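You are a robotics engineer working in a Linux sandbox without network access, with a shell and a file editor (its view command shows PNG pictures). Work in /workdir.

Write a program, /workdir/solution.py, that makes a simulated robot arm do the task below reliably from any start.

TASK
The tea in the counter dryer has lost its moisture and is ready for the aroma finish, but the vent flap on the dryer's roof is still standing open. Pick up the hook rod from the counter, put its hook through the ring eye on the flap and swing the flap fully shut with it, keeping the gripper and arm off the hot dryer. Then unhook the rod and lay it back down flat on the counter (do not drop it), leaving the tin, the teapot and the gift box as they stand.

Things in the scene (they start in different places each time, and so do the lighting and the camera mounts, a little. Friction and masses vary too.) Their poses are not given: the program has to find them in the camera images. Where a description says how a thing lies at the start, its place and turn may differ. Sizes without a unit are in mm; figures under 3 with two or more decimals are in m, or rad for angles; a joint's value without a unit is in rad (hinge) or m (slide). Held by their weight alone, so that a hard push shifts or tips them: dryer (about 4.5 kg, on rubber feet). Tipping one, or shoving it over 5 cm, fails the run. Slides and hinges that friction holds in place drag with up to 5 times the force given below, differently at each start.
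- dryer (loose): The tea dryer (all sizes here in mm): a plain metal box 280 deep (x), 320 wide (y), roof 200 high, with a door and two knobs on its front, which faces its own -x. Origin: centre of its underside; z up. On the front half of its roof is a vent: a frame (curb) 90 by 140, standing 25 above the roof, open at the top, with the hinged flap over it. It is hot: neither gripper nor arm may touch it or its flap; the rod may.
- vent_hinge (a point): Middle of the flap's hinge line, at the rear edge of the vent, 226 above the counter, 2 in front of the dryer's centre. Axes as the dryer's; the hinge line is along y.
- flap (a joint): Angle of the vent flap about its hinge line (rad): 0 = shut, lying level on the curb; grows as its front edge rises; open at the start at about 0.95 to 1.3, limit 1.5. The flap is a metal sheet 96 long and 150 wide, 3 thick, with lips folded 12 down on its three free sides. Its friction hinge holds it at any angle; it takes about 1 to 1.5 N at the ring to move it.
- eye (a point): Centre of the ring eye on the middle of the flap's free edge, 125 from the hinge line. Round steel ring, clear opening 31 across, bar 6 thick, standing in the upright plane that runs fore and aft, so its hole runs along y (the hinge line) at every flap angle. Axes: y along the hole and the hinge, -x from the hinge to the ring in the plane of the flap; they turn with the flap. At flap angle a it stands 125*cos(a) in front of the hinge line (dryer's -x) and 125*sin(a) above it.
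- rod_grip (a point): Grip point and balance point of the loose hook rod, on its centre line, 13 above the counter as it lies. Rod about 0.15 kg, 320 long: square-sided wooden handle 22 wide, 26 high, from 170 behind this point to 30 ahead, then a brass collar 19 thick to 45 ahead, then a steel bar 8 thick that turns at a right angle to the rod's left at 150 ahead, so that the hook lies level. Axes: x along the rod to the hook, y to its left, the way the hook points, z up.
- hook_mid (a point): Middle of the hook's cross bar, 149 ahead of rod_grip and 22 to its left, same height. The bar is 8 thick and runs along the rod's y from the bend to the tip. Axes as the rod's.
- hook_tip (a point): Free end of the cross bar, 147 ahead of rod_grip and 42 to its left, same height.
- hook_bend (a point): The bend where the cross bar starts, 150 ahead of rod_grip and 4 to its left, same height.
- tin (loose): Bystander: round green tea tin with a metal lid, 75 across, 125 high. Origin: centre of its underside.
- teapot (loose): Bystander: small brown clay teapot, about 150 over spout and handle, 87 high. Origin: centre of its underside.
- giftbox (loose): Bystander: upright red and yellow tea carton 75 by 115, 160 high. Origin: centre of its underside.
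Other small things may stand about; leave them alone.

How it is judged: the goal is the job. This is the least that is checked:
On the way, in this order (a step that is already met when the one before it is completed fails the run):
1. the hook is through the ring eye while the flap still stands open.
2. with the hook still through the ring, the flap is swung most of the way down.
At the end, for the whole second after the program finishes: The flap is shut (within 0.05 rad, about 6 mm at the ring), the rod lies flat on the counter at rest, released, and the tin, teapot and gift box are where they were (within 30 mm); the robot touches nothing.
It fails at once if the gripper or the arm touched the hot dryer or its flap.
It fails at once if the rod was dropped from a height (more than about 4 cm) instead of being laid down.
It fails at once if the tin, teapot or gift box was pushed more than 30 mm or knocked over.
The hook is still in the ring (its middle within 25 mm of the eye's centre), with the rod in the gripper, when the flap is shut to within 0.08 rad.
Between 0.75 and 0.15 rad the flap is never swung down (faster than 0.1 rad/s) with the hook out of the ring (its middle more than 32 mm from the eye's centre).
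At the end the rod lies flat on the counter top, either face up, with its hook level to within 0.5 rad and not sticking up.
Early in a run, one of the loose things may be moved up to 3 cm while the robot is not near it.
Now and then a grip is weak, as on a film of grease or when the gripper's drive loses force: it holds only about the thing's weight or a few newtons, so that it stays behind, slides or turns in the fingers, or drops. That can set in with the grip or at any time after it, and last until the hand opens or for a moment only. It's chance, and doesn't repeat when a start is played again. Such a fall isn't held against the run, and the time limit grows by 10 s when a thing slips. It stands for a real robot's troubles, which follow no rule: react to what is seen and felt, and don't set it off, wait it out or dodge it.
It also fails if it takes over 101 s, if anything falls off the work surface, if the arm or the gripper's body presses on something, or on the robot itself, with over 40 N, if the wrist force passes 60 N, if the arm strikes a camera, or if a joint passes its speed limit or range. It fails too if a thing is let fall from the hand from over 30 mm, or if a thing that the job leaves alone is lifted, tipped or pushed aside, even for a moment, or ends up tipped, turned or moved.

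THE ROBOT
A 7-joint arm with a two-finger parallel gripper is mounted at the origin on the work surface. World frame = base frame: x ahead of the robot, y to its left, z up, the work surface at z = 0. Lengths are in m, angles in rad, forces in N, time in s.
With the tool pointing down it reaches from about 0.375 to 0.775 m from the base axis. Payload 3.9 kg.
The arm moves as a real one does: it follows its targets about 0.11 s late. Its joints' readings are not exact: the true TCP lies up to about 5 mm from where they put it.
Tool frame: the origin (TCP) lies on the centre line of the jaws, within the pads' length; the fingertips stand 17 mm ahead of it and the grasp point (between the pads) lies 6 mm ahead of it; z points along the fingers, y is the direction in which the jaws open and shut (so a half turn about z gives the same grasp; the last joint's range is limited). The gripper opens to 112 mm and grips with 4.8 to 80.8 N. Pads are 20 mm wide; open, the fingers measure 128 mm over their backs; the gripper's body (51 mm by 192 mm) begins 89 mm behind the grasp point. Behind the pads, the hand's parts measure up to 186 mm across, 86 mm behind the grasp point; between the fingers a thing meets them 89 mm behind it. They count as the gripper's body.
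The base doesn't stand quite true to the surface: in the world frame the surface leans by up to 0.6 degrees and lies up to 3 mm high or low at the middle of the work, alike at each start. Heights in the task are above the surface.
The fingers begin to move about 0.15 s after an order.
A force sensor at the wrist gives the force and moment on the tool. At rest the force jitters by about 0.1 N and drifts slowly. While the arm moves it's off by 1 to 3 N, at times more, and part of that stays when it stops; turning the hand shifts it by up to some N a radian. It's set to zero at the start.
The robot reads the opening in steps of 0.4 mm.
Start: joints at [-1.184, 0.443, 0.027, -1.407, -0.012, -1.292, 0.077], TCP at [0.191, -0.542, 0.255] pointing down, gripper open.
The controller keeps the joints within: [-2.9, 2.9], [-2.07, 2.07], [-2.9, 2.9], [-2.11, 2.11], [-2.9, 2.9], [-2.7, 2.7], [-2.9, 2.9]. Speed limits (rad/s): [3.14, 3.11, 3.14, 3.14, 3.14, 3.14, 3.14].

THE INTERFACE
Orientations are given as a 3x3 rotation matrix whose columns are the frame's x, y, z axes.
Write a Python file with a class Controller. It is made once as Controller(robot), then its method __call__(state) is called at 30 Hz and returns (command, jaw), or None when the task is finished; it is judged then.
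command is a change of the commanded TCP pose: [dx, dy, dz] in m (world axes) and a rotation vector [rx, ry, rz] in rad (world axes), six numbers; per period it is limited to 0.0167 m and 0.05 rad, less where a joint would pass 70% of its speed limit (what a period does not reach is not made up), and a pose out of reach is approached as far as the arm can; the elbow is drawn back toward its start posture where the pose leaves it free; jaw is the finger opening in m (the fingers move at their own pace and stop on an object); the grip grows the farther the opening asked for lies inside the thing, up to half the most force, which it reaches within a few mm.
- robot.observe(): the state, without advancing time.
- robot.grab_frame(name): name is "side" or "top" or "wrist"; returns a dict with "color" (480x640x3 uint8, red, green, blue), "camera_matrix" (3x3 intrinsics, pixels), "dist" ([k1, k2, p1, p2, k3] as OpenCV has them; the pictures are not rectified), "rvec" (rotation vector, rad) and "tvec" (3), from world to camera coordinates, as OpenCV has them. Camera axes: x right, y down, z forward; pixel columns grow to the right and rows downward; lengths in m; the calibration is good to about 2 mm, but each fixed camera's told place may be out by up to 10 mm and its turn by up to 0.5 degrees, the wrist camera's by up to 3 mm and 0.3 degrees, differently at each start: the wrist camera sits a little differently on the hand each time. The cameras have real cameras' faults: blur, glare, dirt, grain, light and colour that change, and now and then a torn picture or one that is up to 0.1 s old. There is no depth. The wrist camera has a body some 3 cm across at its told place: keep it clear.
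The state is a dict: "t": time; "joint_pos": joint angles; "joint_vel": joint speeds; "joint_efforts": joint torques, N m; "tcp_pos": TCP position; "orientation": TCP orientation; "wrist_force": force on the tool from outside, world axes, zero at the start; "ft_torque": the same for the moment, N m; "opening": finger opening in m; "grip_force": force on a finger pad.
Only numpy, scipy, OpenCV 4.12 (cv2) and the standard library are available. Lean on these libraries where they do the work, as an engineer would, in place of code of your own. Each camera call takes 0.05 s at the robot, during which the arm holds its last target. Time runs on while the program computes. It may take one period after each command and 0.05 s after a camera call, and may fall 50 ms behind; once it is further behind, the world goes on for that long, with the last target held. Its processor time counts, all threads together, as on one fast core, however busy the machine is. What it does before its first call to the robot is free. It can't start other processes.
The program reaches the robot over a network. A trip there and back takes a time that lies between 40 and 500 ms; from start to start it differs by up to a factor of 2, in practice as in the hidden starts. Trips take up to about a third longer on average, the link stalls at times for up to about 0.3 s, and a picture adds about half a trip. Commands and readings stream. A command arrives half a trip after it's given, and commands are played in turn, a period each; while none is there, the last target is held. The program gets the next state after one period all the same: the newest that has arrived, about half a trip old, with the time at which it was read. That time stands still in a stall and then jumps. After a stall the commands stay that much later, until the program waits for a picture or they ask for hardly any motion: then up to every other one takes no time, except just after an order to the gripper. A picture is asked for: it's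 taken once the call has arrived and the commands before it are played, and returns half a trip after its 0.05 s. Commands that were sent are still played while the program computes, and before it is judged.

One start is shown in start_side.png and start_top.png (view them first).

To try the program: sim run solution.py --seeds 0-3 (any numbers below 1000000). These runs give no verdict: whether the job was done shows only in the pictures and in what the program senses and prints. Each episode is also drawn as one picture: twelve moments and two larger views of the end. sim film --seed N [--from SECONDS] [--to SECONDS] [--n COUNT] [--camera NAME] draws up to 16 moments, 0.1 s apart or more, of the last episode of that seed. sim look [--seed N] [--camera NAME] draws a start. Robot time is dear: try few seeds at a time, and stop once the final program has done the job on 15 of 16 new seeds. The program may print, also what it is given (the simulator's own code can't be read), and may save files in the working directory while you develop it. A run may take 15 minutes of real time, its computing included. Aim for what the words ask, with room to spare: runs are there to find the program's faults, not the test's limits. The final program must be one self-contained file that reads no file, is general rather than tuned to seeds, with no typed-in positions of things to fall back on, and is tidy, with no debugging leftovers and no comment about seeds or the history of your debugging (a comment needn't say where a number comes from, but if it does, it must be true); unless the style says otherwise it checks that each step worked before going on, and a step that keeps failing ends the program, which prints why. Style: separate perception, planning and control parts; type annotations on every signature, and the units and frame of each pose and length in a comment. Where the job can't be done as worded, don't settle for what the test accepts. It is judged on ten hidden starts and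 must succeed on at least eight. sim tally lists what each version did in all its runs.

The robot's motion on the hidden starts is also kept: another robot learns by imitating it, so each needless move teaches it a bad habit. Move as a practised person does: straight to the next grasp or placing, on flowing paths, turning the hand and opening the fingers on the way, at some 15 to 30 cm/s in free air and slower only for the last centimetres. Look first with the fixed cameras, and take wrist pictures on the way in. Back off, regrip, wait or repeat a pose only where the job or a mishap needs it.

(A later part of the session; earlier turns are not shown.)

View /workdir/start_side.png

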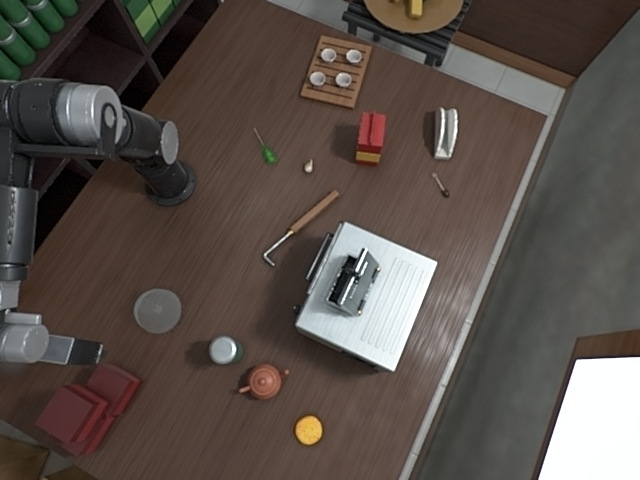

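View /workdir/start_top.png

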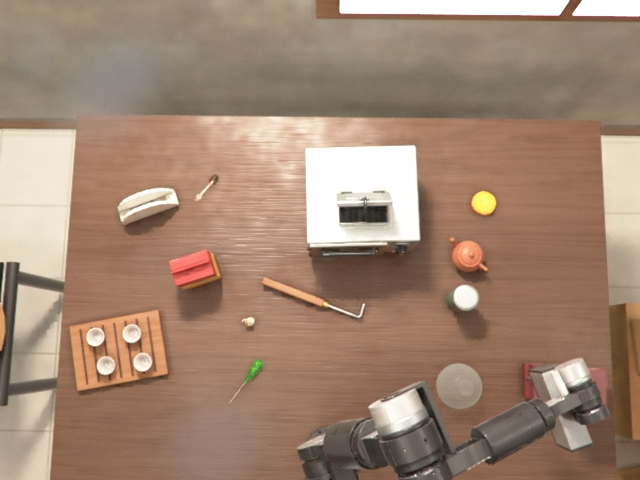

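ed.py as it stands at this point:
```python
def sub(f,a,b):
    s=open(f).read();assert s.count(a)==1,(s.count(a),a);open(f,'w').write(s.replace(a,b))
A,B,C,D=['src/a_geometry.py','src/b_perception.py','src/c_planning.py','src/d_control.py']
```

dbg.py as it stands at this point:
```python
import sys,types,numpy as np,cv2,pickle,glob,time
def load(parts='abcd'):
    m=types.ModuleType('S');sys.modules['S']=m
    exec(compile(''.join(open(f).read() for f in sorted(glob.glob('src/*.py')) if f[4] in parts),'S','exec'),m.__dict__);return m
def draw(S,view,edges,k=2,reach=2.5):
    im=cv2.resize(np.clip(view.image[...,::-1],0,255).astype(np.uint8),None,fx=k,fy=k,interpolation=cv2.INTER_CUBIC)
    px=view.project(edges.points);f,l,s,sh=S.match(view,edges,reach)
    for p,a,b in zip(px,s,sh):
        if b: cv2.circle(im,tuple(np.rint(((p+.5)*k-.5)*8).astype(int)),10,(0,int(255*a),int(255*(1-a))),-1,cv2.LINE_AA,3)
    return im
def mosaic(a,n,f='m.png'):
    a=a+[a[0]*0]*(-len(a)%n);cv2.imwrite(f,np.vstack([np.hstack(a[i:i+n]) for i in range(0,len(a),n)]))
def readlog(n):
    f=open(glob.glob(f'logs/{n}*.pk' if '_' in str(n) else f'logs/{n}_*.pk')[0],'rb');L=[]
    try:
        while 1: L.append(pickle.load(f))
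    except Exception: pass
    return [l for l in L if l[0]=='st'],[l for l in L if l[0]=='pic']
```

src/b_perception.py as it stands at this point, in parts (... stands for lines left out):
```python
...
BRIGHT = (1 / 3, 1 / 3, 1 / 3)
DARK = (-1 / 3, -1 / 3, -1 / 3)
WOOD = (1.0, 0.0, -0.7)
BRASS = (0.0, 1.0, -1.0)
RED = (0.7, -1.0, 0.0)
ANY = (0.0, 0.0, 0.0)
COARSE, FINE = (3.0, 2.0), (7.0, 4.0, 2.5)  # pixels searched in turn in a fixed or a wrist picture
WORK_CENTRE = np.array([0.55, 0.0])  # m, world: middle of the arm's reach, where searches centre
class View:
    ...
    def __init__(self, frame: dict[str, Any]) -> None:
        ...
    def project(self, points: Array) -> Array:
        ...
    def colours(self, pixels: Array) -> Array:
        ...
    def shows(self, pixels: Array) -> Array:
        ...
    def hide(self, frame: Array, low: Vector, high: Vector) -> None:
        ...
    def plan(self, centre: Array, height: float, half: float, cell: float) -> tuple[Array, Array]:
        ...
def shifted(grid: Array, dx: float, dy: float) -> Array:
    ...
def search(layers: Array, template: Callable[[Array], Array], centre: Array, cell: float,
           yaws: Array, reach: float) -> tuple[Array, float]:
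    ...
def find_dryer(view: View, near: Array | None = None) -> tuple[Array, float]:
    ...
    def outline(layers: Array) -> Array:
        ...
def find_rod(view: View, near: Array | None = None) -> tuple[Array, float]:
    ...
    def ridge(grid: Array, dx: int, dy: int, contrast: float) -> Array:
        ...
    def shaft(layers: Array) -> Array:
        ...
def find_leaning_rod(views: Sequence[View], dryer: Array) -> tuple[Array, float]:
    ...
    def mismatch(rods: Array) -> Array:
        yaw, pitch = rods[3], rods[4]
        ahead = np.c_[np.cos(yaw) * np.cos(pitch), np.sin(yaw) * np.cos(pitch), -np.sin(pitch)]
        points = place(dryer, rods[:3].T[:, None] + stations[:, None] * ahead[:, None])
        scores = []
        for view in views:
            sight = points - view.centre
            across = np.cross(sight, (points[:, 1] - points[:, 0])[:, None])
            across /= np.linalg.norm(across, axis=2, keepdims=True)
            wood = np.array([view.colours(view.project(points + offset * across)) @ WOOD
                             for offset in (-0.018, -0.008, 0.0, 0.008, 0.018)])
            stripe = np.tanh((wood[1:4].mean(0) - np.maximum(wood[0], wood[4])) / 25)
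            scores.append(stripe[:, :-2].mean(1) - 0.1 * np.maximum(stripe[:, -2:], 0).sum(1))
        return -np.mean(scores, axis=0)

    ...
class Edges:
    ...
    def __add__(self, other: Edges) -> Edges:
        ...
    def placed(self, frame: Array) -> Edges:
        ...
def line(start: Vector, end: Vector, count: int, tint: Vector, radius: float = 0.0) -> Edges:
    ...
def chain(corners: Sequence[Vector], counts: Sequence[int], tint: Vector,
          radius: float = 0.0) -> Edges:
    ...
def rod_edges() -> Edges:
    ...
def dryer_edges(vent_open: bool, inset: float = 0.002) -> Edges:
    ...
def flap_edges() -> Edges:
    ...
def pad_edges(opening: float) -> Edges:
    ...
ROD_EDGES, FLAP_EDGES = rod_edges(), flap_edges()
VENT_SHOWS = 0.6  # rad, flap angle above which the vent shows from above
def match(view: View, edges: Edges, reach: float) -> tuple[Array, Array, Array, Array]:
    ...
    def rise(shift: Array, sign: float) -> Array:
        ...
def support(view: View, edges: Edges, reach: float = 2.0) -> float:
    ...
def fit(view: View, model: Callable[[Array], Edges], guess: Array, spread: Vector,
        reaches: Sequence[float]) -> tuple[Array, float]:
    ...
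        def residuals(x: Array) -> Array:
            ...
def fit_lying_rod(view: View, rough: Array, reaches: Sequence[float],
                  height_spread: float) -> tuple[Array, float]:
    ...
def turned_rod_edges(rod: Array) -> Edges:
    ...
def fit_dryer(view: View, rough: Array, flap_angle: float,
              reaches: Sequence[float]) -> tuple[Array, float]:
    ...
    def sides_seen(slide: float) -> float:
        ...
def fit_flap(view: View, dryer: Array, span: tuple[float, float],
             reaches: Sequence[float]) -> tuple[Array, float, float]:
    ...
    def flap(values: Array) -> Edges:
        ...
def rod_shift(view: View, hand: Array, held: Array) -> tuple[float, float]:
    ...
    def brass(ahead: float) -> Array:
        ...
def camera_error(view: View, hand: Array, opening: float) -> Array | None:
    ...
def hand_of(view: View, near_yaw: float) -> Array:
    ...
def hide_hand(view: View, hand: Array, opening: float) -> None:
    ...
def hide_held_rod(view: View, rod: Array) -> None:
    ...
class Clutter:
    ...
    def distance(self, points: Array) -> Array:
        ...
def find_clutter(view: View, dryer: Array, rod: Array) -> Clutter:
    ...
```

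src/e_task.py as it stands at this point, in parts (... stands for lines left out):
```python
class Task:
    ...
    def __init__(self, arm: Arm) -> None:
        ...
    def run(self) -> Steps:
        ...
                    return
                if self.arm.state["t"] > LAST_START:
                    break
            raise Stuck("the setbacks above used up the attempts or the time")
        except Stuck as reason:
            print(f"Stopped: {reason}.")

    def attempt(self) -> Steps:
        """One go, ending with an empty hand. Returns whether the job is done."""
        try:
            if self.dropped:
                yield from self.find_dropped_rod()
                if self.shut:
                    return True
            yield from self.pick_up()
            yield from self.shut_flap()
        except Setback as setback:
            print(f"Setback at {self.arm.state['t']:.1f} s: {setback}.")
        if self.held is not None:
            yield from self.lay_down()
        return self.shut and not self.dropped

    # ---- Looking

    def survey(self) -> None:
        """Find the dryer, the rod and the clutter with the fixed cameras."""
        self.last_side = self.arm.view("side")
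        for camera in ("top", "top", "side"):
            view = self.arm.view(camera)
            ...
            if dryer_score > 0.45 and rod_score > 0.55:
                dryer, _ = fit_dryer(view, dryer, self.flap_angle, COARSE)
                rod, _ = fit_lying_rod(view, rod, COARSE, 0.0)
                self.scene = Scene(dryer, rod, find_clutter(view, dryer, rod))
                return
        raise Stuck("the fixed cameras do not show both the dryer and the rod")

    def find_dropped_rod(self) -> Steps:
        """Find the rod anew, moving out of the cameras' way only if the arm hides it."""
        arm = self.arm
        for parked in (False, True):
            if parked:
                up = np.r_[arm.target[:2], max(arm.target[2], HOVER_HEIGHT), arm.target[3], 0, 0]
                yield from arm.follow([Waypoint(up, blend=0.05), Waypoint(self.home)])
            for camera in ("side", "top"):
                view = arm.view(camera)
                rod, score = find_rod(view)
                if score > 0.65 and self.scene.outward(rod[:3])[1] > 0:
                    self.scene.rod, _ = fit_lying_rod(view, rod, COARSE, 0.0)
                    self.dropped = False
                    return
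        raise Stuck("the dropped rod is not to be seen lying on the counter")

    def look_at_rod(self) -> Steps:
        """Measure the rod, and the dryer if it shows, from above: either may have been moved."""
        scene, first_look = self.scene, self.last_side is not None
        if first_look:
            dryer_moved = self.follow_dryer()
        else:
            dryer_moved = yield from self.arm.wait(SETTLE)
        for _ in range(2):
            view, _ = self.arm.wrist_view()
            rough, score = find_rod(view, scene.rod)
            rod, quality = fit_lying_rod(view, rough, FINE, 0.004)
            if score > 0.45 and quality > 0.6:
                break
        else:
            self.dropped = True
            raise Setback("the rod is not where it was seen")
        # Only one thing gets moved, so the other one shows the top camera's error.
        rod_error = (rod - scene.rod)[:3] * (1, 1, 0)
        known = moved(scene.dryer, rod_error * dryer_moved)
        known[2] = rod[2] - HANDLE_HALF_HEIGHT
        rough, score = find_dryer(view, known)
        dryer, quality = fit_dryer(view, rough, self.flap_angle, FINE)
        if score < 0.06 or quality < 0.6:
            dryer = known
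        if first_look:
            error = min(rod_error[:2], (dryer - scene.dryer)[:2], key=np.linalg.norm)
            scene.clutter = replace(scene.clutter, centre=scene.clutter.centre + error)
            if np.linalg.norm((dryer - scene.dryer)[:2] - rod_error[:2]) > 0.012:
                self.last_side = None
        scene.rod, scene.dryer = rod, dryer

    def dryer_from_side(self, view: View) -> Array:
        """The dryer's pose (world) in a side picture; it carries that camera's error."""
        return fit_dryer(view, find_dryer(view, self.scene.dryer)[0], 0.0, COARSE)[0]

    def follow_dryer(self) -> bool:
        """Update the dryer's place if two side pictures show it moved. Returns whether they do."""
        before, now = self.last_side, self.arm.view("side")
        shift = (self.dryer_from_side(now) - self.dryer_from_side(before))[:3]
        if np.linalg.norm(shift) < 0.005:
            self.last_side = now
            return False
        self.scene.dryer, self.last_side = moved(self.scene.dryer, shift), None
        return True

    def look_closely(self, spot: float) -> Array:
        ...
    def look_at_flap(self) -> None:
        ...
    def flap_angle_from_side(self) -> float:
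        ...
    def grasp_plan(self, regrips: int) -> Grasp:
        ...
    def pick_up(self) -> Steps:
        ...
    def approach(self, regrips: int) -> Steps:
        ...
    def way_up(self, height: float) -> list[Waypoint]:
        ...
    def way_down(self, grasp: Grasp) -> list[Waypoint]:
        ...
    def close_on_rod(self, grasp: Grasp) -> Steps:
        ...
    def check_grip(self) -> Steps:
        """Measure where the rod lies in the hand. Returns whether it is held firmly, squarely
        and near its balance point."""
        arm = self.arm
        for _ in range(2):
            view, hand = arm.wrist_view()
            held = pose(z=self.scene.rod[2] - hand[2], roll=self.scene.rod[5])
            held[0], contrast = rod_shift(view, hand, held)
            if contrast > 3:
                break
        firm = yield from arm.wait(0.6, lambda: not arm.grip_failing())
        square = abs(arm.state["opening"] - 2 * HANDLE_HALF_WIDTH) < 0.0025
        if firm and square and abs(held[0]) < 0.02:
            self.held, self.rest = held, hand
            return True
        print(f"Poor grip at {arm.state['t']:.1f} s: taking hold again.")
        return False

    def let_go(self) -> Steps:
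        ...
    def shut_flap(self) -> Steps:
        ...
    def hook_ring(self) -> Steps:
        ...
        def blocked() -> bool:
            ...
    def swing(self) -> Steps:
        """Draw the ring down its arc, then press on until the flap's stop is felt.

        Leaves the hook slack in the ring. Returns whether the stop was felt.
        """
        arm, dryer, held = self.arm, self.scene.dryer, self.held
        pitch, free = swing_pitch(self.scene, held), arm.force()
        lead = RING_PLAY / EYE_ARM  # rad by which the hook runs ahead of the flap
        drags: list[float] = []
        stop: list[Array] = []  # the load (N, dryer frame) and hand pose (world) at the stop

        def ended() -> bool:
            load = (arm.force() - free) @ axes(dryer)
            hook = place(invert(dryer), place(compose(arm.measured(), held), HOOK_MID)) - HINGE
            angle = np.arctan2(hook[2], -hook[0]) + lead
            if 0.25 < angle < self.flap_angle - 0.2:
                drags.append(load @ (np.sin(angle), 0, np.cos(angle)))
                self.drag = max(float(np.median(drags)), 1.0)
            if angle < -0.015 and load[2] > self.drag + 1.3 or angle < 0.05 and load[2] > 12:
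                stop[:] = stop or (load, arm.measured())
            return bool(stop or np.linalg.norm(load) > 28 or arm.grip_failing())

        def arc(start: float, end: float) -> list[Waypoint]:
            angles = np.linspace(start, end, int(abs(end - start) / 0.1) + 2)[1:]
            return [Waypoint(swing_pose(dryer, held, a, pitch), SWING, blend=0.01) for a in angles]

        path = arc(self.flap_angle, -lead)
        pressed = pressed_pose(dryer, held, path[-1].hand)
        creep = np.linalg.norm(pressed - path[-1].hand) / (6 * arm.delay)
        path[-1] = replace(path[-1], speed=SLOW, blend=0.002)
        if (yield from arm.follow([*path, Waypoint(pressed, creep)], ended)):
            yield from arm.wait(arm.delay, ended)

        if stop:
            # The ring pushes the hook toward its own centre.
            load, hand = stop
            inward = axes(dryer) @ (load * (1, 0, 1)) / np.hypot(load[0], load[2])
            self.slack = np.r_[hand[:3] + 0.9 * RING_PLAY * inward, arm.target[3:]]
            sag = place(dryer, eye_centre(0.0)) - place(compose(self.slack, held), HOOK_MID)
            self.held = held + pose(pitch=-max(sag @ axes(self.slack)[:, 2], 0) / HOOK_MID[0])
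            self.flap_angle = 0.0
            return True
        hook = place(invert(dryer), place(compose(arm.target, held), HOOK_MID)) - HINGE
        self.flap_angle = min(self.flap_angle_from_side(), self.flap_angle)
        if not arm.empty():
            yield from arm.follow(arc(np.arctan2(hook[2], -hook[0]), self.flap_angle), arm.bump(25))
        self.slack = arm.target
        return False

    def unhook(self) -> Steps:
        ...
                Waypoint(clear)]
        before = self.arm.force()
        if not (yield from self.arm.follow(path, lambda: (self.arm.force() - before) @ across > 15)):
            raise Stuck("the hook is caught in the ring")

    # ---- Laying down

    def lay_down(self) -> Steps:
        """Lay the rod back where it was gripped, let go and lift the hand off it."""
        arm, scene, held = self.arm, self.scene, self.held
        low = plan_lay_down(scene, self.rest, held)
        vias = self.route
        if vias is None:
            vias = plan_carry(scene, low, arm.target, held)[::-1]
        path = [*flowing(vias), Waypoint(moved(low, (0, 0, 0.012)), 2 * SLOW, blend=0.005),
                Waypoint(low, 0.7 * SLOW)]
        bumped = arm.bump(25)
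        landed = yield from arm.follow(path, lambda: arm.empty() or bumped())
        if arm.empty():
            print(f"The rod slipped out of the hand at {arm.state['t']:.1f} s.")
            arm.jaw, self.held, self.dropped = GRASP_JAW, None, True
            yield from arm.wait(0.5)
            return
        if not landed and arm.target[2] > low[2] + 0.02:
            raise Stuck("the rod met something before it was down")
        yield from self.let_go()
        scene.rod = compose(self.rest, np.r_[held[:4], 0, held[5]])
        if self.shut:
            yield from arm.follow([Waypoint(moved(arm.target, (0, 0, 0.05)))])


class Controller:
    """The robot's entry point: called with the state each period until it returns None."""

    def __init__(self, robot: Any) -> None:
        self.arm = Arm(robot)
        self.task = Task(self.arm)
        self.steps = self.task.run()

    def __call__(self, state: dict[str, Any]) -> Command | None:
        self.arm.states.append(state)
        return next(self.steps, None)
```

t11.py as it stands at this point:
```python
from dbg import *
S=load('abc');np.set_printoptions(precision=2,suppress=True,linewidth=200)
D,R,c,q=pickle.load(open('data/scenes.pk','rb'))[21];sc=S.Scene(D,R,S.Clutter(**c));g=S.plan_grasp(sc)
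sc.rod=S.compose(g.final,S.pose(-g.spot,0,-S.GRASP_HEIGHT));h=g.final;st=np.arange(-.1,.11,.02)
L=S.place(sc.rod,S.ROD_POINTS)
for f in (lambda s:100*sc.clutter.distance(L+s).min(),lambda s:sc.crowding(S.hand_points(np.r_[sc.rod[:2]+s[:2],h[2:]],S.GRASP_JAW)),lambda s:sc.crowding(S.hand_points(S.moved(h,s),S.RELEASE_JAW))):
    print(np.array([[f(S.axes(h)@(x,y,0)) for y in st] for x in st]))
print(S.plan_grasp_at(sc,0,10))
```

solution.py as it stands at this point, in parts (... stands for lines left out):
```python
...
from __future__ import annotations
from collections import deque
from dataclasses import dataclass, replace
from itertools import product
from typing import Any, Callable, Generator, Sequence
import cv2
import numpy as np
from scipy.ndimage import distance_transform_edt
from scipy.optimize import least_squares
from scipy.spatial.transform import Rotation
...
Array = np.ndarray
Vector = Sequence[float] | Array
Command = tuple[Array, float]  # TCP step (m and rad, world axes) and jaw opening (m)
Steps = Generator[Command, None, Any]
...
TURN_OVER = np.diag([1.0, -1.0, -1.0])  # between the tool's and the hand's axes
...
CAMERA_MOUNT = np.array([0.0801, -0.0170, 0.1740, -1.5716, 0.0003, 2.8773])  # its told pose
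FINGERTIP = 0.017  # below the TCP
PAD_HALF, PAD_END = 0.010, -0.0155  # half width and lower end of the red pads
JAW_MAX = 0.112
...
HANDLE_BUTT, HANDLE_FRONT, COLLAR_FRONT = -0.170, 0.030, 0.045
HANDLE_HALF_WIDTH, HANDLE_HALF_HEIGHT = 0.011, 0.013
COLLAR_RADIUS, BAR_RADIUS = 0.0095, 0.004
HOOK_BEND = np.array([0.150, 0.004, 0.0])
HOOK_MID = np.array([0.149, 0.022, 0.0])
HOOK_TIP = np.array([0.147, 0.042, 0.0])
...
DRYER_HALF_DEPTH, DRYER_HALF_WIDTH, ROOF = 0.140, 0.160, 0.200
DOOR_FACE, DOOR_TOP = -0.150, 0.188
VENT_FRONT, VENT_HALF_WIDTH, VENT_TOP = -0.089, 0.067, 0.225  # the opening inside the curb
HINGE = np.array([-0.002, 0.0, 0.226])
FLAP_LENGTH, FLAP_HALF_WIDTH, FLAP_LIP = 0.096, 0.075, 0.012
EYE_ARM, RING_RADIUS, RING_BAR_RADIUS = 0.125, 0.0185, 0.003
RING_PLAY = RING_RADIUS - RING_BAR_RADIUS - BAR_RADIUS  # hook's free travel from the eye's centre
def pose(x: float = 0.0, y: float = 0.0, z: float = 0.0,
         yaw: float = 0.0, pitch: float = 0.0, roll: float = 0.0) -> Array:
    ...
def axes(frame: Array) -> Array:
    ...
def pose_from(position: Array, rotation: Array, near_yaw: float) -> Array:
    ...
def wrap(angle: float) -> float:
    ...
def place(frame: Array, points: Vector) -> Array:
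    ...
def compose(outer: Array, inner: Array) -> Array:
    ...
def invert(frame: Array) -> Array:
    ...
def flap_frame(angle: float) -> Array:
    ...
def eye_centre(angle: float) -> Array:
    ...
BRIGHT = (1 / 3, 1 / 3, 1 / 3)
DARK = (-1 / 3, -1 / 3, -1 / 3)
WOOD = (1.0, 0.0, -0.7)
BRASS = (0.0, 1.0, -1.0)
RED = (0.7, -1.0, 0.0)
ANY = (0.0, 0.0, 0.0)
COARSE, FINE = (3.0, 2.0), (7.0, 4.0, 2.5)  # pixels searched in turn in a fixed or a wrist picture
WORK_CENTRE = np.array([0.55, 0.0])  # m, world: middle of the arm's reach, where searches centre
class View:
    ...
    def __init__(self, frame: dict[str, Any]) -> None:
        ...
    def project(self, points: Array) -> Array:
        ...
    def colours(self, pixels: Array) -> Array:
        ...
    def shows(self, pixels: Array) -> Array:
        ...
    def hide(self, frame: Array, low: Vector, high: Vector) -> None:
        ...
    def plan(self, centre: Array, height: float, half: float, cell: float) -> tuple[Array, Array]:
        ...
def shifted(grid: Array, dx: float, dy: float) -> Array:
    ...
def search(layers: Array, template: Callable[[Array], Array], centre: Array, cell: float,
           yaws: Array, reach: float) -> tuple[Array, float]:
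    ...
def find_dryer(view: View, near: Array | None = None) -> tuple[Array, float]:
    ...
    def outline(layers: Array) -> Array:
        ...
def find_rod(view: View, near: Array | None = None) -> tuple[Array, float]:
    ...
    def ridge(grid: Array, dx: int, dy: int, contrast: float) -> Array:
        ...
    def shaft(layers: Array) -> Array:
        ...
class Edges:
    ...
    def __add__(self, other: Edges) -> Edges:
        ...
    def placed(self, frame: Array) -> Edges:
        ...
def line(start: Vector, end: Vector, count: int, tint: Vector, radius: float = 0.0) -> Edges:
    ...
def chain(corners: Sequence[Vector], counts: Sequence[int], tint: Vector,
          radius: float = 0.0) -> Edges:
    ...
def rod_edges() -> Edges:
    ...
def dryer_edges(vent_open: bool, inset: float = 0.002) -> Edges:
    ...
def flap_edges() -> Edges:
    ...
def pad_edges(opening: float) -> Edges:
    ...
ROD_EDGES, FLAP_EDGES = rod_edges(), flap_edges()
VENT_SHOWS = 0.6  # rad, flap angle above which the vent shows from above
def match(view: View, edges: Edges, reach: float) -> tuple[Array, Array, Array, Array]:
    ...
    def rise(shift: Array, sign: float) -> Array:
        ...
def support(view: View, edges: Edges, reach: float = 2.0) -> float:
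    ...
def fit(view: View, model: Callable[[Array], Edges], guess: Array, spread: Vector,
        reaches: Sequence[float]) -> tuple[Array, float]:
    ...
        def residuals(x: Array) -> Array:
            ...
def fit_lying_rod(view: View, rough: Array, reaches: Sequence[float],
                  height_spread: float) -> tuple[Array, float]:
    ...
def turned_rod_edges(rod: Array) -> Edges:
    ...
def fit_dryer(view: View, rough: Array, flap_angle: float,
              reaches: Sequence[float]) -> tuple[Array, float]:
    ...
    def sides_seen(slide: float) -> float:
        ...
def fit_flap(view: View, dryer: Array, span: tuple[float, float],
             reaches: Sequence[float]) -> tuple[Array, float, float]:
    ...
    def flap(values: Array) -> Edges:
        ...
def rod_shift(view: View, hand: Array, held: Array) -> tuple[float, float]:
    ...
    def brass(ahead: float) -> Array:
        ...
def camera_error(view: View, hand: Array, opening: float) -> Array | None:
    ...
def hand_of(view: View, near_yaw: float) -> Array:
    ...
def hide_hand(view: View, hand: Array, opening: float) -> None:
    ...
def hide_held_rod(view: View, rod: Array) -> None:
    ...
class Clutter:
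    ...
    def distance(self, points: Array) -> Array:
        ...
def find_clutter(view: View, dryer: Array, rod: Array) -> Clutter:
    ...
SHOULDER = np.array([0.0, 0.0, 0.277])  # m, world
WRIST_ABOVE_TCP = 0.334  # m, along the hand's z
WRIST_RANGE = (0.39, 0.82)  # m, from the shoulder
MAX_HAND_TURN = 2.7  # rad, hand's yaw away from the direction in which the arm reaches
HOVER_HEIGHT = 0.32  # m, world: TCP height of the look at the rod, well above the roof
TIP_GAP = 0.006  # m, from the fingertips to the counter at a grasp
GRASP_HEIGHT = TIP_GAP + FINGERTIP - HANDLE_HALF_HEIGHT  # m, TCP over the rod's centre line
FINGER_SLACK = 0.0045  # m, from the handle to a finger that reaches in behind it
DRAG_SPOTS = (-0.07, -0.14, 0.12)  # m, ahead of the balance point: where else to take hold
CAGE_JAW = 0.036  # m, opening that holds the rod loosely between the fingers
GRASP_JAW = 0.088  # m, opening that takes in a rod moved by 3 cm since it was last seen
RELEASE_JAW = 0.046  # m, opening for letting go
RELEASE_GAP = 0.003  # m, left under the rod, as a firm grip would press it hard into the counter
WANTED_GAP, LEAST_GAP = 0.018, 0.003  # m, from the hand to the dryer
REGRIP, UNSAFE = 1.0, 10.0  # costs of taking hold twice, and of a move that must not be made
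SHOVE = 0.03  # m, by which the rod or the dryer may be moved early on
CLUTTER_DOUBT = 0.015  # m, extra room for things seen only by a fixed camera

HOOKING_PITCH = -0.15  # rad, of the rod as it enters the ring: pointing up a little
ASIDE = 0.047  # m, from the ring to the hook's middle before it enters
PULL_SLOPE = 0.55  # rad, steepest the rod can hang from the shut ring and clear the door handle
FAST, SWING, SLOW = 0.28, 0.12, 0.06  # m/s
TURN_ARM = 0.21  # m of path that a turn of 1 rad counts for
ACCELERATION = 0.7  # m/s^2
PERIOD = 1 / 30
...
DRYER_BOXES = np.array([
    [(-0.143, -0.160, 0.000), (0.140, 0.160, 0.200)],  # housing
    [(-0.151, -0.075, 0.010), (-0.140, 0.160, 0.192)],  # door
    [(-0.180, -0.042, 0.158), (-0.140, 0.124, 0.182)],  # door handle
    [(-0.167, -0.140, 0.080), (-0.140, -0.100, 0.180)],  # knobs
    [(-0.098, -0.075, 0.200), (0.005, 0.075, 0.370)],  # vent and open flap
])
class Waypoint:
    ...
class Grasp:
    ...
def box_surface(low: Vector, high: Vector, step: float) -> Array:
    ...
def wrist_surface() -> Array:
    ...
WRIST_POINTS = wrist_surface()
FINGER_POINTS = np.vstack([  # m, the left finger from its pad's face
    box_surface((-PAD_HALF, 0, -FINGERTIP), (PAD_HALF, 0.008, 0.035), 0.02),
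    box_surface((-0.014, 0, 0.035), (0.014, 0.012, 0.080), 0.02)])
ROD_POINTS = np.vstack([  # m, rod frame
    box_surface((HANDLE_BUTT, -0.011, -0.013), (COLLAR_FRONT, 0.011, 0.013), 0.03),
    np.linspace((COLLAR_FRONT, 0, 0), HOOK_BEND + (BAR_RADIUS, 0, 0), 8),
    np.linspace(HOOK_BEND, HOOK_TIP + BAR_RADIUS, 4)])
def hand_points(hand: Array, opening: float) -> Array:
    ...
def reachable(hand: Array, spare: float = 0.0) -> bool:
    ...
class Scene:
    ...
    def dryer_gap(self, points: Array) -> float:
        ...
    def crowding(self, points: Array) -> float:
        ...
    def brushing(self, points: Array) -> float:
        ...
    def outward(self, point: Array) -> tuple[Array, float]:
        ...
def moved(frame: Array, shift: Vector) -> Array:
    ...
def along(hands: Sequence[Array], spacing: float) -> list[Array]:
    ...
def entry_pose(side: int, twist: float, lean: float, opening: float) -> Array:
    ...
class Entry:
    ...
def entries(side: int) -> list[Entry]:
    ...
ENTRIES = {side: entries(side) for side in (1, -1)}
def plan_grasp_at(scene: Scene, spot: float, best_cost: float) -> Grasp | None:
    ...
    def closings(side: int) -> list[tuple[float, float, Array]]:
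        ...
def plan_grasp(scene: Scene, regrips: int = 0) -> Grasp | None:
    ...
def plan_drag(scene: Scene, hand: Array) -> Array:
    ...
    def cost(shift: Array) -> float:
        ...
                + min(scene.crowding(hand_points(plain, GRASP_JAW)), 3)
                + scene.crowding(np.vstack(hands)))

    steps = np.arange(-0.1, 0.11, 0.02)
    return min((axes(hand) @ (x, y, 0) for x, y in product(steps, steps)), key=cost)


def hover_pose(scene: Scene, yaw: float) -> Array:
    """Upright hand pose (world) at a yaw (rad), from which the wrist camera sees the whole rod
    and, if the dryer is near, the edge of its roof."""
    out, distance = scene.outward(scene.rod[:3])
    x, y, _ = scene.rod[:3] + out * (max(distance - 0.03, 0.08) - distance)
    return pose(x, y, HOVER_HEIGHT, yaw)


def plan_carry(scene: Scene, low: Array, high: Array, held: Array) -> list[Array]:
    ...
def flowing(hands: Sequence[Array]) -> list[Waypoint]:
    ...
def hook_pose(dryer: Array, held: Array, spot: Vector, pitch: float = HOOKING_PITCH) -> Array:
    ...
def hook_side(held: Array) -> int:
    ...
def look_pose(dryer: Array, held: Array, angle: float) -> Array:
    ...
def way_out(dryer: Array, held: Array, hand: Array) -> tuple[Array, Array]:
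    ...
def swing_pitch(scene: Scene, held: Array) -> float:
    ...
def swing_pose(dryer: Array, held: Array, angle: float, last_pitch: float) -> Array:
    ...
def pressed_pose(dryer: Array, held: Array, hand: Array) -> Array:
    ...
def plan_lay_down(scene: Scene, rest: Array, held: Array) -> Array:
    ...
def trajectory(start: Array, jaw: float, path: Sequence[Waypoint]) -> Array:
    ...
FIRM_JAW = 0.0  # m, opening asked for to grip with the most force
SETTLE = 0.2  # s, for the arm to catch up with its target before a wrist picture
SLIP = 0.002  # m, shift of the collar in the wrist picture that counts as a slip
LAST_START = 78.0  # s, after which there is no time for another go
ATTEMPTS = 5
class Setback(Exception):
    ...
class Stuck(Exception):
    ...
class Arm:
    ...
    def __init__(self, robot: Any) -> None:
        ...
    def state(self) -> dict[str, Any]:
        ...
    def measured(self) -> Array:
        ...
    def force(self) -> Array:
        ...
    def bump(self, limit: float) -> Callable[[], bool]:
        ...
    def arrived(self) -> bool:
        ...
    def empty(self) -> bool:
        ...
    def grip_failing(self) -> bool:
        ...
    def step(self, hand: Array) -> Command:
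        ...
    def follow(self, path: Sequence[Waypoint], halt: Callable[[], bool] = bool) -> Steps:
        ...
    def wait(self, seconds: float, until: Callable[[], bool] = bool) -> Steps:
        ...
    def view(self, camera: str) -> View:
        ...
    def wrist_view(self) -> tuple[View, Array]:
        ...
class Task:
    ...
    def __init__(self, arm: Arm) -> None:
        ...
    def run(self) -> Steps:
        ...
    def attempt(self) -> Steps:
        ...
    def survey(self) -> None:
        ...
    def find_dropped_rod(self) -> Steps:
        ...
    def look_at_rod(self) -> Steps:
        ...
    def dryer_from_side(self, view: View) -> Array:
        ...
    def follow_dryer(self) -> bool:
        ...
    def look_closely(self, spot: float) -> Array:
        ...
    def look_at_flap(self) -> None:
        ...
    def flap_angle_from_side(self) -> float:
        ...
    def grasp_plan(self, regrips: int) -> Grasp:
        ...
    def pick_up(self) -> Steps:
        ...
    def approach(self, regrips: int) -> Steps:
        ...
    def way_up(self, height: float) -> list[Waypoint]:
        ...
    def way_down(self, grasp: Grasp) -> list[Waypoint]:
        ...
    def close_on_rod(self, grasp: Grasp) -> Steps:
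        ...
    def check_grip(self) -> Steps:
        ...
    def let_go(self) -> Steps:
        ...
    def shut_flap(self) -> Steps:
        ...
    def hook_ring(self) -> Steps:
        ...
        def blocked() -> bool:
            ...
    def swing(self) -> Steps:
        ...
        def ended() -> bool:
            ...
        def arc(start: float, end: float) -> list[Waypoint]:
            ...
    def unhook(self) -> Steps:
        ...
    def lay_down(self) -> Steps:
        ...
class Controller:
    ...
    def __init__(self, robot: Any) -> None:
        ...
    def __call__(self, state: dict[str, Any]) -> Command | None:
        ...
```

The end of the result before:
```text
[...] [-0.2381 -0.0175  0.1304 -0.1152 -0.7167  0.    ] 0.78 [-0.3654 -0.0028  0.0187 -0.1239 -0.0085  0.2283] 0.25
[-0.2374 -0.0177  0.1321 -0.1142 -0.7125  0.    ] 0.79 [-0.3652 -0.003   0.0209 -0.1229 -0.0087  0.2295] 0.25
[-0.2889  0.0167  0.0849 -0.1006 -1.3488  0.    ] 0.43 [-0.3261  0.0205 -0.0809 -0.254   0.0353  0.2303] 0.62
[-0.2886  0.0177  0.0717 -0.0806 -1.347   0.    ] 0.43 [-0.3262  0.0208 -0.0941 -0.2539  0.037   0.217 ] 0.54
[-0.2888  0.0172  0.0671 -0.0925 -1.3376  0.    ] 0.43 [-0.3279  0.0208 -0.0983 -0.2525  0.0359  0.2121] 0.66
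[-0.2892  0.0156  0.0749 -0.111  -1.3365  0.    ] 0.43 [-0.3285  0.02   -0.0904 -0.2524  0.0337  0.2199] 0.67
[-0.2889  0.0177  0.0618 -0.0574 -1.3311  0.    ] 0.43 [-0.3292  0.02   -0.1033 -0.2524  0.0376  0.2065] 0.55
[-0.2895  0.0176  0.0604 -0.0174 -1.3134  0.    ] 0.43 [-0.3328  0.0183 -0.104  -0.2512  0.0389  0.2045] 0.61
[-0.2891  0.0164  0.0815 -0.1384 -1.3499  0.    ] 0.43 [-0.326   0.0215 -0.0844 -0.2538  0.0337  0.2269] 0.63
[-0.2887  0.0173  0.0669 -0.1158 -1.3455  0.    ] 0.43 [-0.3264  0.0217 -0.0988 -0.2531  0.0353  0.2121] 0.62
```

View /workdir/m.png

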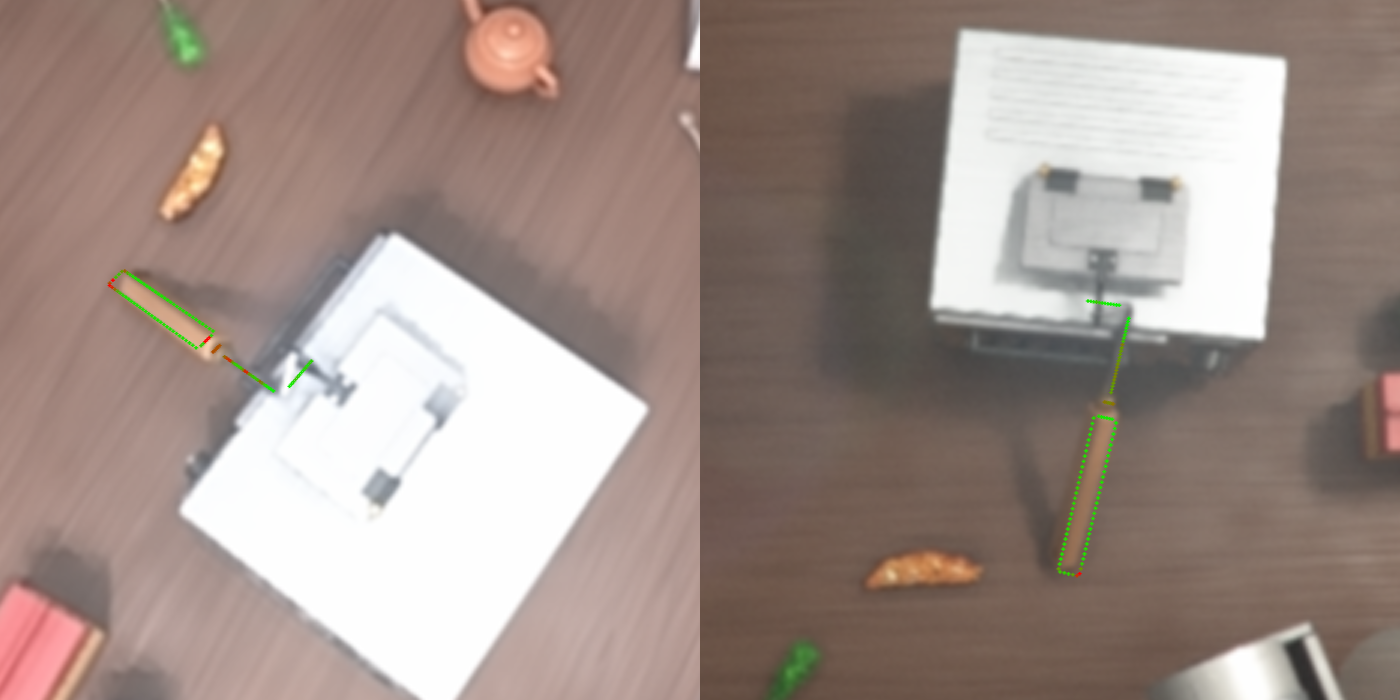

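```bash
cd /workdir && python3 - <<'E'
from ed import *
T='src/e_task.py'
sub(B,"np.maximum(wood[0], wood[4])) / 25)","np.maximum(wood[0], wood[4])) / 18)")
sub(B,"        return -np.mean(scores, axis=0)\n","        return 20 * np.maximum(dryer[2] - points[:, 0, 2], 0) - np.mean(scores, axis=0)\n")
sub(C,'''def hover_pose(''','''def plan_leaning_grasp(scene: Scene, rod: Array) -> tuple[Array, float] | None:
    """Hand pose (world) on the handle of the rod (pose, world) where it leans on the dryer, and
    how far (m) that is ahead of the balance point."""
    options = []
    for spot, pitch in product(np.arange(-4, 1) * 0.03, np.arange(-5, 1) * 0.1):
        hand = compose(pose(*place(rod, (spot, 0, 0)), yaw=rod[3], pitch=pitch), pose(z=0.004))
        if reachable(hand):
            points = np.vstack([hand_points(compose(hand, pose(z=back)), LEANING_JAW)
                                for back in (0.0, 0.05, 0.1)])
            options.append((scene.crowding(points) - 6 * spot + 0.5 * pitch, hand, spot))
    cost, hand, spot = min(options, key=lambda option: option[0], default=(UNSAFE, rod, 0.0))
    return (hand, spot) if cost < UNSAFE - 1 else None


def righting_poses(twist: float, lean: float, roll: float) -> list[Array]:
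    """Hand poses, in a level frame on the rod's balance point, that pinch the upright hook and roll
    the rod over by an angle (rad): two on the way in, the pinch, three of the roll, two away.

    The hand is twisted (rad) from the rod's direction and leans (rad) against the roll at first.
    """
    pinch = pose(yaw=twist, pitch=lean * np.sign(-roll * np.sin(twist)))
    pinch = moved(pinch, (HOOK_MID[0], 0, 0.034) - place(pinch, (0, 0, -0.008)))
    arc = [compose(pose(z=0.01 * u, roll=roll * u), pinch) for u in np.linspace(0, 1, 4)]
    near, away = compose(pinch, pose(z=0.04)), compose(arc[-1], pose(z=0.04))
    return [np.r_[near[:2], 0.2, near[3], 0, 0], near, *arc, away, np.r_[away[:2], 0.2, away[3], 0, 0]]


def plan_righting(scene: Scene, hand: Array) -> tuple[Array, list[Array]] | None:
    """For a rod that lies on its side, held by a hand (pose, world): the pose to which that hand
    should first drag it, and the righting_poses (world) from there."""
    ways = [(0.3 * abs(abs(twist) - np.pi / 2) + abs(lean - 0.5), roll,
             righting_poses(twist, lean, roll))
            for twist, lean, roll in product(np.radians([60, 90, 120, -60, -90, -120]),
                                             (0.3, 0.5, 0.7), (-RIGHTING_ROLL, RIGHTING_ROLL))]
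    steps = np.arange(-2, 3) * 0.04
    drags = [(5 * np.hypot(x, y) + abs(turn), compose(hand, pose(x, y, yaw=turn)))
             for x, y, turn in product(steps, steps, (0.0, -0.4, 0.4, -0.8, 0.8))]
    held = compose(invert(hand), np.r_[scene.rod[:4], 0, 0])
    upright = place(pose(roll=np.pi / 2), ROD_POINTS)
    best, best_cost = None, UNSAFE
    for effort, goal in sorted(drags, key=lambda drag: drag[0]):
        if effort >= best_cost or not reachable(goal):
            continue
        rod, passed = compose(goal, held), np.linspace(hand, goal, 4)[1:]
        effort += (scene.brushing(np.vstack([place(compose(h, held), upright) for h in passed]))
                   + scene.crowding(np.vstack([hand_points(h, RELEASE_JAW) for h in passed])))
        for extra, roll, poses in ways:
            if effort + extra >= best_cost:
                continue
            pinch = compose(rod, poses[2])
            turns = np.round((np.arctan2(pinch[1], pinch[0]) - pinch[3]) / (2 * np.pi))
            if not (reachable(pinch + pose(yaw=2 * np.pi * turns))):
                continue
            hands = [compose(rod, p) + pose(yaw=2 * np.pi * turns) for p in poses]
            flat = place(compose(rod, pose(roll=np.pi * (roll > 0))), ROD_POINTS)
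            if all(map(reachable, hands)) and scene.dryer_gap(flat) > 0.003:
                points = np.vstack([hand_points(h, PINCH_JAW) for h in hands])
                cost = effort + extra + scene.brushing(flat) + scene.crowding(points)
                if cost < best_cost:
                    best, best_cost = (goal, hands), cost
    return best


def hover_pose(''')
sub(C,"RELEASE_GAP = ","LEANING_JAW, PINCH_JAW = 0.07, 0.036  # m, openings for a leaning handle and an upright hook\nRIGHTING_ROLL = 1.05  # rad, well past the angle at which a rod on its side tips onto its face\nRELEASE_GAP = ")

s=open(T).read()
a=s.index('    def attempt(');b=s.index('    # ---- Looking')
sub(T,s[a:b],'''    def attempt(self) -> Steps:
        """One go, ending with an empty hand. Returns whether the job is done."""
        try:
            if self.dropped:
                yield from self.find_dropped_rod()
            yield from self.pick_up()
            if not self.shut:
                yield from self.shut_flap()
        except Setback as setback:
            print(f"Setback at {self.arm.state['t']:.1f} s: {setback}.")
            if self.held is None:
                return False
        return (yield from self.lay_down()) and self.shut

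''')
a=s.index('    def find_dropped_rod(');b=s.index('    def look_at_rod')
sub(T,s[a:b],'')
sub(T,'''            self.held, self.rest = held, hand
            return True
''','''            self.held, self.rest, self.route = held, hand, []
            return True
        if firm and abs(arm.state["opening"] - 2 * HANDLE_HALF_HEIGHT) < 0.0015:
            self.scene.rod = compose(hand, np.r_[held[:4], 0, 0])
            yield from self.roll_rod_flat()
            raise Setback("the rod lay on its side and had to be rolled over")
''')
sub(T,'''        if not arm.empty():
            yield from arm.follow(arc(''','''        if not arm.empty():
            yield from arm.follow(arc(''')
sub(T,'''        if not arm.empty():
            yield from arm.follow(arc(np.arctan2(hook[2], -hook[0]), self.flap_angle), arm.bump(25))
''','''        if arm.empty():
            raise Setback("the rod was pulled out of the fingers")
        yield from arm.follow(arc(np.arctan2(hook[2], -hook[0]), self.flap_angle), arm.bump(25))
''')
s=open(T).read()
a=s.index('    def lay_down(');b=s.index('class Controller')
sub(T,s[a:b],'''    def lay_down(self) -> Steps:
        """Lay the rod back where it was gripped and let go. Returns False if it was lost."""
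        arm, scene, held = self.arm, self.scene, self.held
        low = plan_lay_down(scene, self.rest, held)
        vias = self.route
        if vias is None:
            vias = plan_carry(scene, low, arm.target, held)[::-1]
        path = [*flowing(vias), Waypoint(moved(low, (0, 0, 0.012)), 2 * SLOW, blend=0.005),
                Waypoint(low, 0.7 * SLOW)]
        if arm.grip_failing():
            yield from arm.wait(0.3, arm.empty)
        bumped = arm.bump(25)
        if arm.target[2] > low[2]:
            yield from arm.follow(path, lambda: arm.empty() or bumped())
        scene.rod = compose(self.rest, np.r_[held[:4], 0, held[5]])
        if arm.empty():
            print(f"The rod slipped out of the hand at {arm.state['t']:.1f} s.")
            self.dropped = np.linalg.norm(arm.target[:2] - low[:2]) > 0.07 or arm.target[2] > 0.25
            self.held = None
            return False
        if arm.target[2] > low[2] + 0.02:
            raise Stuck("the rod met something before it was down")
        yield from self.let_go()
        if self.shut:
            yield from arm.follow([Waypoint(moved(arm.target, (0, 0, 0.05)))])
        return True

    # ---- After a drop

    def find_dropped_rod(self) -> Steps:
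        """Find the rod anew, moving out of the cameras' way only if it does not show from here."""
        arm, scene = self.arm, self.scene
        for parked in (False, True):
            if parked:
                up = np.r_[arm.target[:2], max(arm.target[2], HOVER_HEIGHT), arm.target[3], 0, 0]
                up = moved(up, 0.05 * scene.outward(up[:3])[0])
                yield from arm.follow([Waypoint(up, jaw=GRASP_JAW, blend=0.05), Waypoint(self.home)])
            views = []
            for camera in ("side", "top"):
                view = arm.view(camera)
                if parked:  # the dryer's place is known well, so it shows the camera's error
                    view.centre = view.centre + (scene.dryer - self.dryer_in(view))[:3]
                rod, score = find_rod(view)
                if score > 0.65 and scene.outward(rod[:3])[1] > 0.01:
                    scene.rod, self.dropped = fit_lying_rod(view, rod, COARSE, 0.0)[0], False
                    return
                views.append(view)
        rod, score = find_leaning_rod(views, scene.dryer)
        if score < 0.45:
            raise Stuck("the dropped rod is neither on the counter nor leaning on the dryer")
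        yield from self.take_leaning_rod(rod)
        raise Setback("the rod leant on the dryer and must be laid down for a proper grip")

    def take_leaning_rod(self, rod: Array) -> Steps:
        """Grip the rod, at a pose (world) against the dryer, and take it off the ring."""
        arm, scene = self.arm, self.scene
        plan = plan_leaning_grasp(scene, rod)
        if plan is None:
            raise Stuck("the leaning rod cannot be reached without touching the dryer")
        hand, spot = plan
        above = compose(hand, pose(z=0.08))
        path = [Waypoint(np.r_[above[:2], HOVER_HEIGHT, above[3:]], jaw=LEANING_JAW, blend=0.06),
                Waypoint(above, blend=0.03), Waypoint(hand, SLOW), Waypoint(hand, SLOW, CAGE_JAW)]
        if (yield from arm.follow(path, arm.bump(14))):
            arm.jaw = FIRM_JAW
            yield from arm.wait(1.0 + arm.delay, lambda: not arm.grip_failing())
        if arm.grip_failing():
            yield from arm.follow([Waypoint(above, jaw=LEANING_JAW)])
            raise Setback("the leaning rod was missed")
        self.held = compose(invert(hand), np.r_[rod[:5], scene.rod[5]])
        self.rest = compose(self.rest, pose(x=spot))
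        if spot:
            self.rest = moved(self.rest, plan_drag(scene, self.rest))
        self.slack, self.route, self.dropped = compose(hand, pose(z=0.007)), None, False
        yield from self.unhook()
        yield from arm.follow([Waypoint(np.r_[arm.target[:2], ROOF + 0.05, arm.target[3:]])])

    def roll_rod_flat(self) -> Steps:
        """Drag the gripped rod, which lies on its side, to where there is room; then pinch its
        upright hook and roll it over."""
        arm = self.arm
        plan = plan_righting(self.scene, arm.target)
        if plan is None:
            yield from self.let_go()
            raise Stuck("there is no room to roll the rod off its side")
        goal, (above, near, pinch, *arc, away, up) = plan
        self.scene.rod = compose(goal, compose(invert(arm.target), self.scene.rod))
        yield from arm.follow([Waypoint(goal, SWING)], arm.bump(20))
        yield from self.let_go()
        path = [*self.way_up(ROOF + 0.05), Waypoint(above, jaw=PINCH_JAW, blend=0.05),
                Waypoint(near, blend=0.015), Waypoint(pinch, SLOW)]
        if (yield from arm.follow(path, arm.bump(14))):
            arm.jaw = FIRM_JAW
            yield from arm.wait(0.5)
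            yield from arm.follow([Waypoint(h, 1.5 * SWING, blend=0.02) for h in arc], arm.bump(25))
            arm.jaw = PINCH_JAW
            yield from arm.wait(0.7)
            near, above = away, up
        yield from arm.follow([Waypoint(near, SWING, blend=0.015), Waypoint(above)])


''')
s=open(T).read().replace('dryer_from_side','dryer_in').replace("in a side picture; it carries","in a fixed camera's picture; it carries");open(T,'w').write(s)
E
cat > t13.py <<'E'
from dbg import *
S=load('abc');np.set_printoptions(precision=2,suppress=True,linewidth=200)
L=pickle.load(open('data/scenes.pk','rb'));rng=np.random.default_rng(0)
for i in range(40):
    D,R,c,q=L[i];sc=S.Scene(D,R,S.Clutter(**c))
    while 1:
        r=S.compose(D,S.pose(rng.uniform(-.34,-.24),rng.uniform(-.12,.12),.011,rng.uniform(-1,1))) if i%3 else R
        P=S.place(r,S.ROD_POINTS)
        if sc.dryer_gap(P)>0 and sc.clutter.distance(P).min()>.01 or not i%3: break
    sc.rod=r;g=S.plan_grasp(sc)
    if g is None or g.spot: print(i,'nograsp',np.hypot(*r[:2]));continue
    sc.rod=S.compose(g.final,S.pose(z=-.012));t=time.time();p=S.plan_righting(sc,g.final);t=time.time()-t
    if p is None: print(i,'NONE',np.hypot(*r[:2]),t);continue
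    P=np.vstack([S.hand_points(h,.036) for h in p[1]])
    print(i,S.compose(S.invert(g.final),p[0])[[0,1,3]],p[1][2],p[1][5][2:],'minz %.3f gap %.3f cl %.3f t %.2f'%(P[:,2].min(),sc.dryer_gap(P),sc.clutter.distance(P).min(),t))
E
python3 t13.py
```

```text
0 nograsp 0.5415646824026071
1 [-0.04  0.04  0.  ] [ 0.57 -0.02  0.05  0.41 -0.5   0.  ] [ 0.04 -0.73 -1.11  1.4 ] minz -0.022 gap 0.031 cl 0.014 t 5.06
2 [-0.08 -0.08  0.  ] [ 0.54  0.1   0.05 -0.5  -0.5   0.  ] [ 0.04  0.63 -1.11 -1.4 ] minz -0.022 gap 0.040 cl 0.020 t 5.21
3 [-0.08  0.04  0.4 ] [ 0.59 -0.07  0.05  0.48 -0.7   0.  ] [ 0.04 -1.11 -1.11  1.8 ] minz -0.051 gap 0.007 cl 0.016 t 5.63
4 [ 0.04 -0.04  0.4 ] [ 0.48 -0.09  0.05  0.74 -0.5   0.  ] [ 0.04  0.74 -1.55  0.  ] minz -0.010 gap 0.019 cl 0.013 t 1.64
5 [0.04 0.08 0.  ] [ 0.57  0.19  0.05 -0.18 -0.3   0.  ] [ 0.04  0.55 -1.04 -1.04] minz -0.006 gap 0.040 cl 0.008 t 4.43
6 [-0.04  0.    0.  ] [ 0.45  0.09  0.05 -1.27 -0.5   0.  ] [ 0.04 -2.4  -1.11  1.4 ] minz -0.020 gap 0.040 cl 0.000 t 1.81
7 [-0.08  0.08  0.  ] [ 0.49  0.31  0.05 -0.68 -0.5   0.  ] [ 0.04  0.45 -1.11 -1.4 ] minz -0.022 gap 0.040 cl 0.039 t 2.11
8 [ 0.08 -0.04  0.  ] [ 0.58 -0.01  0.05  0.29 -0.3   0.  ] [ 0.04 -0.44 -1.04  1.04] minz -0.006 gap 0.029 cl 0.034 t 0.57
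9 nograsp 0.5630680102012328
10 [-0.08 -0.08  0.4 ] [ 0.54 -0.11  0.05 -1.01 -0.3   0.  ] [ 0.04 -0.28 -1.04 -1.04] minz -0.006 gap 0.013 cl 0.034 t 5.57
11 [ 0.   0.  -0.4] [ 0.59  0.02  0.05 -0.88 -0.7   0.  ] [ 0.04  0.71 -1.11 -1.8 ] minz -0.053 gap 0.019 cl 0.016 t 2.92
12 [-0. -0.  0.] [ 0.67 -0.09  0.05  0.93 -0.5   0.  ] [ 0.04 -0.2  -1.11  1.4 ] minz -0.020 gap 0.040 cl 0.000 t 6.02
13 [0.   0.04 0.  ] [ 0.52  0.28  0.05 -0.21 -0.7   0.  ] [ 0.04  1.37 -1.11 -1.8 ] minz -0.053 gap 0.040 cl 0.038 t 0.47
14 [0.04 0.08 0.  ] [ 0.59  0.15  0.05 -0.3  -0.3   0.  ] [ 0.04  0.43 -1.04 -1.04] minz -0.006 gap 0.032 cl 0.006 t 4.51
15 [0. 0. 0.] [ 0.65 -0.15  0.05  1.   -0.5   0.  ] [ 0.04 -0.13 -1.11  1.4 ] minz -0.020 gap 0.040 cl 0.000 t 5.73
16 NONE 0.43110056035278577 3.0610384941101074
17 [-0.08  0.08 -0.8 ] [ 0.56  0.04  0.05  0.99 -0.7   0.  ] [ 0.04 -0.6  -1.11  1.8 ] minz -0.053 gap 0.016 cl 0.048 t 4.58
18 [-0.04  0.04  0.  ] [ 0.57 -0.05  0.05  0.61 -0.5   0.  ] [ 0.04  0.61 -1.55  0.  ] minz -0.008 gap 0.028 cl 0.030 t 0.54
19 [-0.08 -0.08  0.  ] [ 0.58  0.02  0.05 -0.4  -0.3   0.  ] [ 0.04  0.33 -1.04 -1.04] minz -0.006 gap 0.018 cl 0.018 t 4.78
20 [-0.08  0.   -0.4 ] [ 0.53  0.04  0.05  0.75 -0.5   0.  ] [ 0.04 -0.38 -1.11  1.4 ] minz -0.022 gap 0.029 cl 0.088 t 2.93
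21 nograsp 0.5891208169597061
22 [ 0.04 -0.04  0.  ] [ 0.49 -0.15  0.05  0.21 -0.3   0.  ] [ 0.04 -0.52 -1.04  1.04] minz -0.006 gap 0.035 cl 0.017 t 1.46
23 [0.  0.  0.4] [ 0.58 -0.09  0.05  0.33 -0.7   0.  ] [ 0.04 -1.26 -1.11  1.8 ] minz -0.053 gap 0.032 cl 0.036 t 0.91
24 nograsp 0.5364781189494062
25 [-0.08 -0.    0.  ] [ 0.5  -0.16  0.05 -1.27 -0.5   0.  ] [ 0.04 -0.13 -1.11 -1.4 ] minz -0.022 gap 0.009 cl 0.025 t 3.57
26 [-0.04 -0.04  0.4 ] [ 0.54  0.04  0.05 -1.06 -0.3   0.  ] [ 0.04 -1.79 -1.04  1.04] minz -0.006 gap 0.040 cl 0.013 t 4.66
27 [0. 0. 0.] [0.63 0.34 0.05 3.04 0.5  0.  ] [ 0.04  3.04  1.55 -0.  ] minz -0.055 gap 0.040 cl 0.000 t 3.44
28 nograsp 0.47007994623948507
29 [ 0. -0.  0.] [0.52 0.15 0.05 2.42 0.5  0.  ] [ 0.04  2.42  1.55 -0.  ] minz -0.057 gap 0.033 cl 0.000 t 1.35
30 [0.08 0.   0.  ] [ 0.32  0.23  0.05 -1.36 -0.5   0.  ] [ 0.04 -0.23 -1.11 -1.4 ] minz -0.020 gap 0.040 cl 0.020 t 0.96
31 [-0.04  0.    0.  ] [ 0.55  0.14  0.05 -0.49 -0.3   0.  ] [ 0.04  0.24 -1.04 -1.04] minz -0.006 gap 0.040 cl 0.012 t 3.28
32 [-0.   -0.08  0.4 ] [ 0.55 -0.04  0.05  0.51 -0.5   0.  ] [ 0.04 -0.62 -1.11  1.4 ] minz -0.022 gap 0.014 cl 0.020 t 3.04
33 [ 0.   -0.04 -0.4 ] [ 0.58 -0.18  0.05  1.24 -0.5   0.  ] [ 0.04  1.24 -1.55  0.  ] minz -0.008 gap 0.029 cl 0.000 t 6.86
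34 [-0.08  0.    0.  ] [ 0.5   0.05  0.05  1.07 -0.7   0.  ] [ 0.03 -2.08 -1.39  3.14] minz -0.073 gap 0.026 cl 0.088 t 0.81
35 [0. 0. 0.] [ 0.55 -0.3   0.05  0.85 -0.5   0.  ] [ 0.04  0.85 -1.55  0.  ] minz -0.010 gap 0.040 cl 0.000 t 4.50
36 [0. 0. 0.] [0.63 0.29 0.05 2.94 0.5  0.  ] [ 0.04  2.94  1.55 -0.  ] minz -0.055 gap 0.040 cl 0.000 t 2.96
37 [0.   0.04 0.8 ] [ 0.39  0.14  0.05  2.93 -0.3   0.  ] [ 0.04  2.2  -1.04  1.04] minz -0.006 gap 0.018 cl 0.006 t 4.26
38 [0.08 0.08 0.4 ] [0.5  0.28 0.05 2.45 0.7  0.  ] [ 0.04  0.86  1.11 -1.8 ] minz -0.074 gap 0.040 cl 0.012 t 3.18
39 nograsp 0.5404759010135611
```

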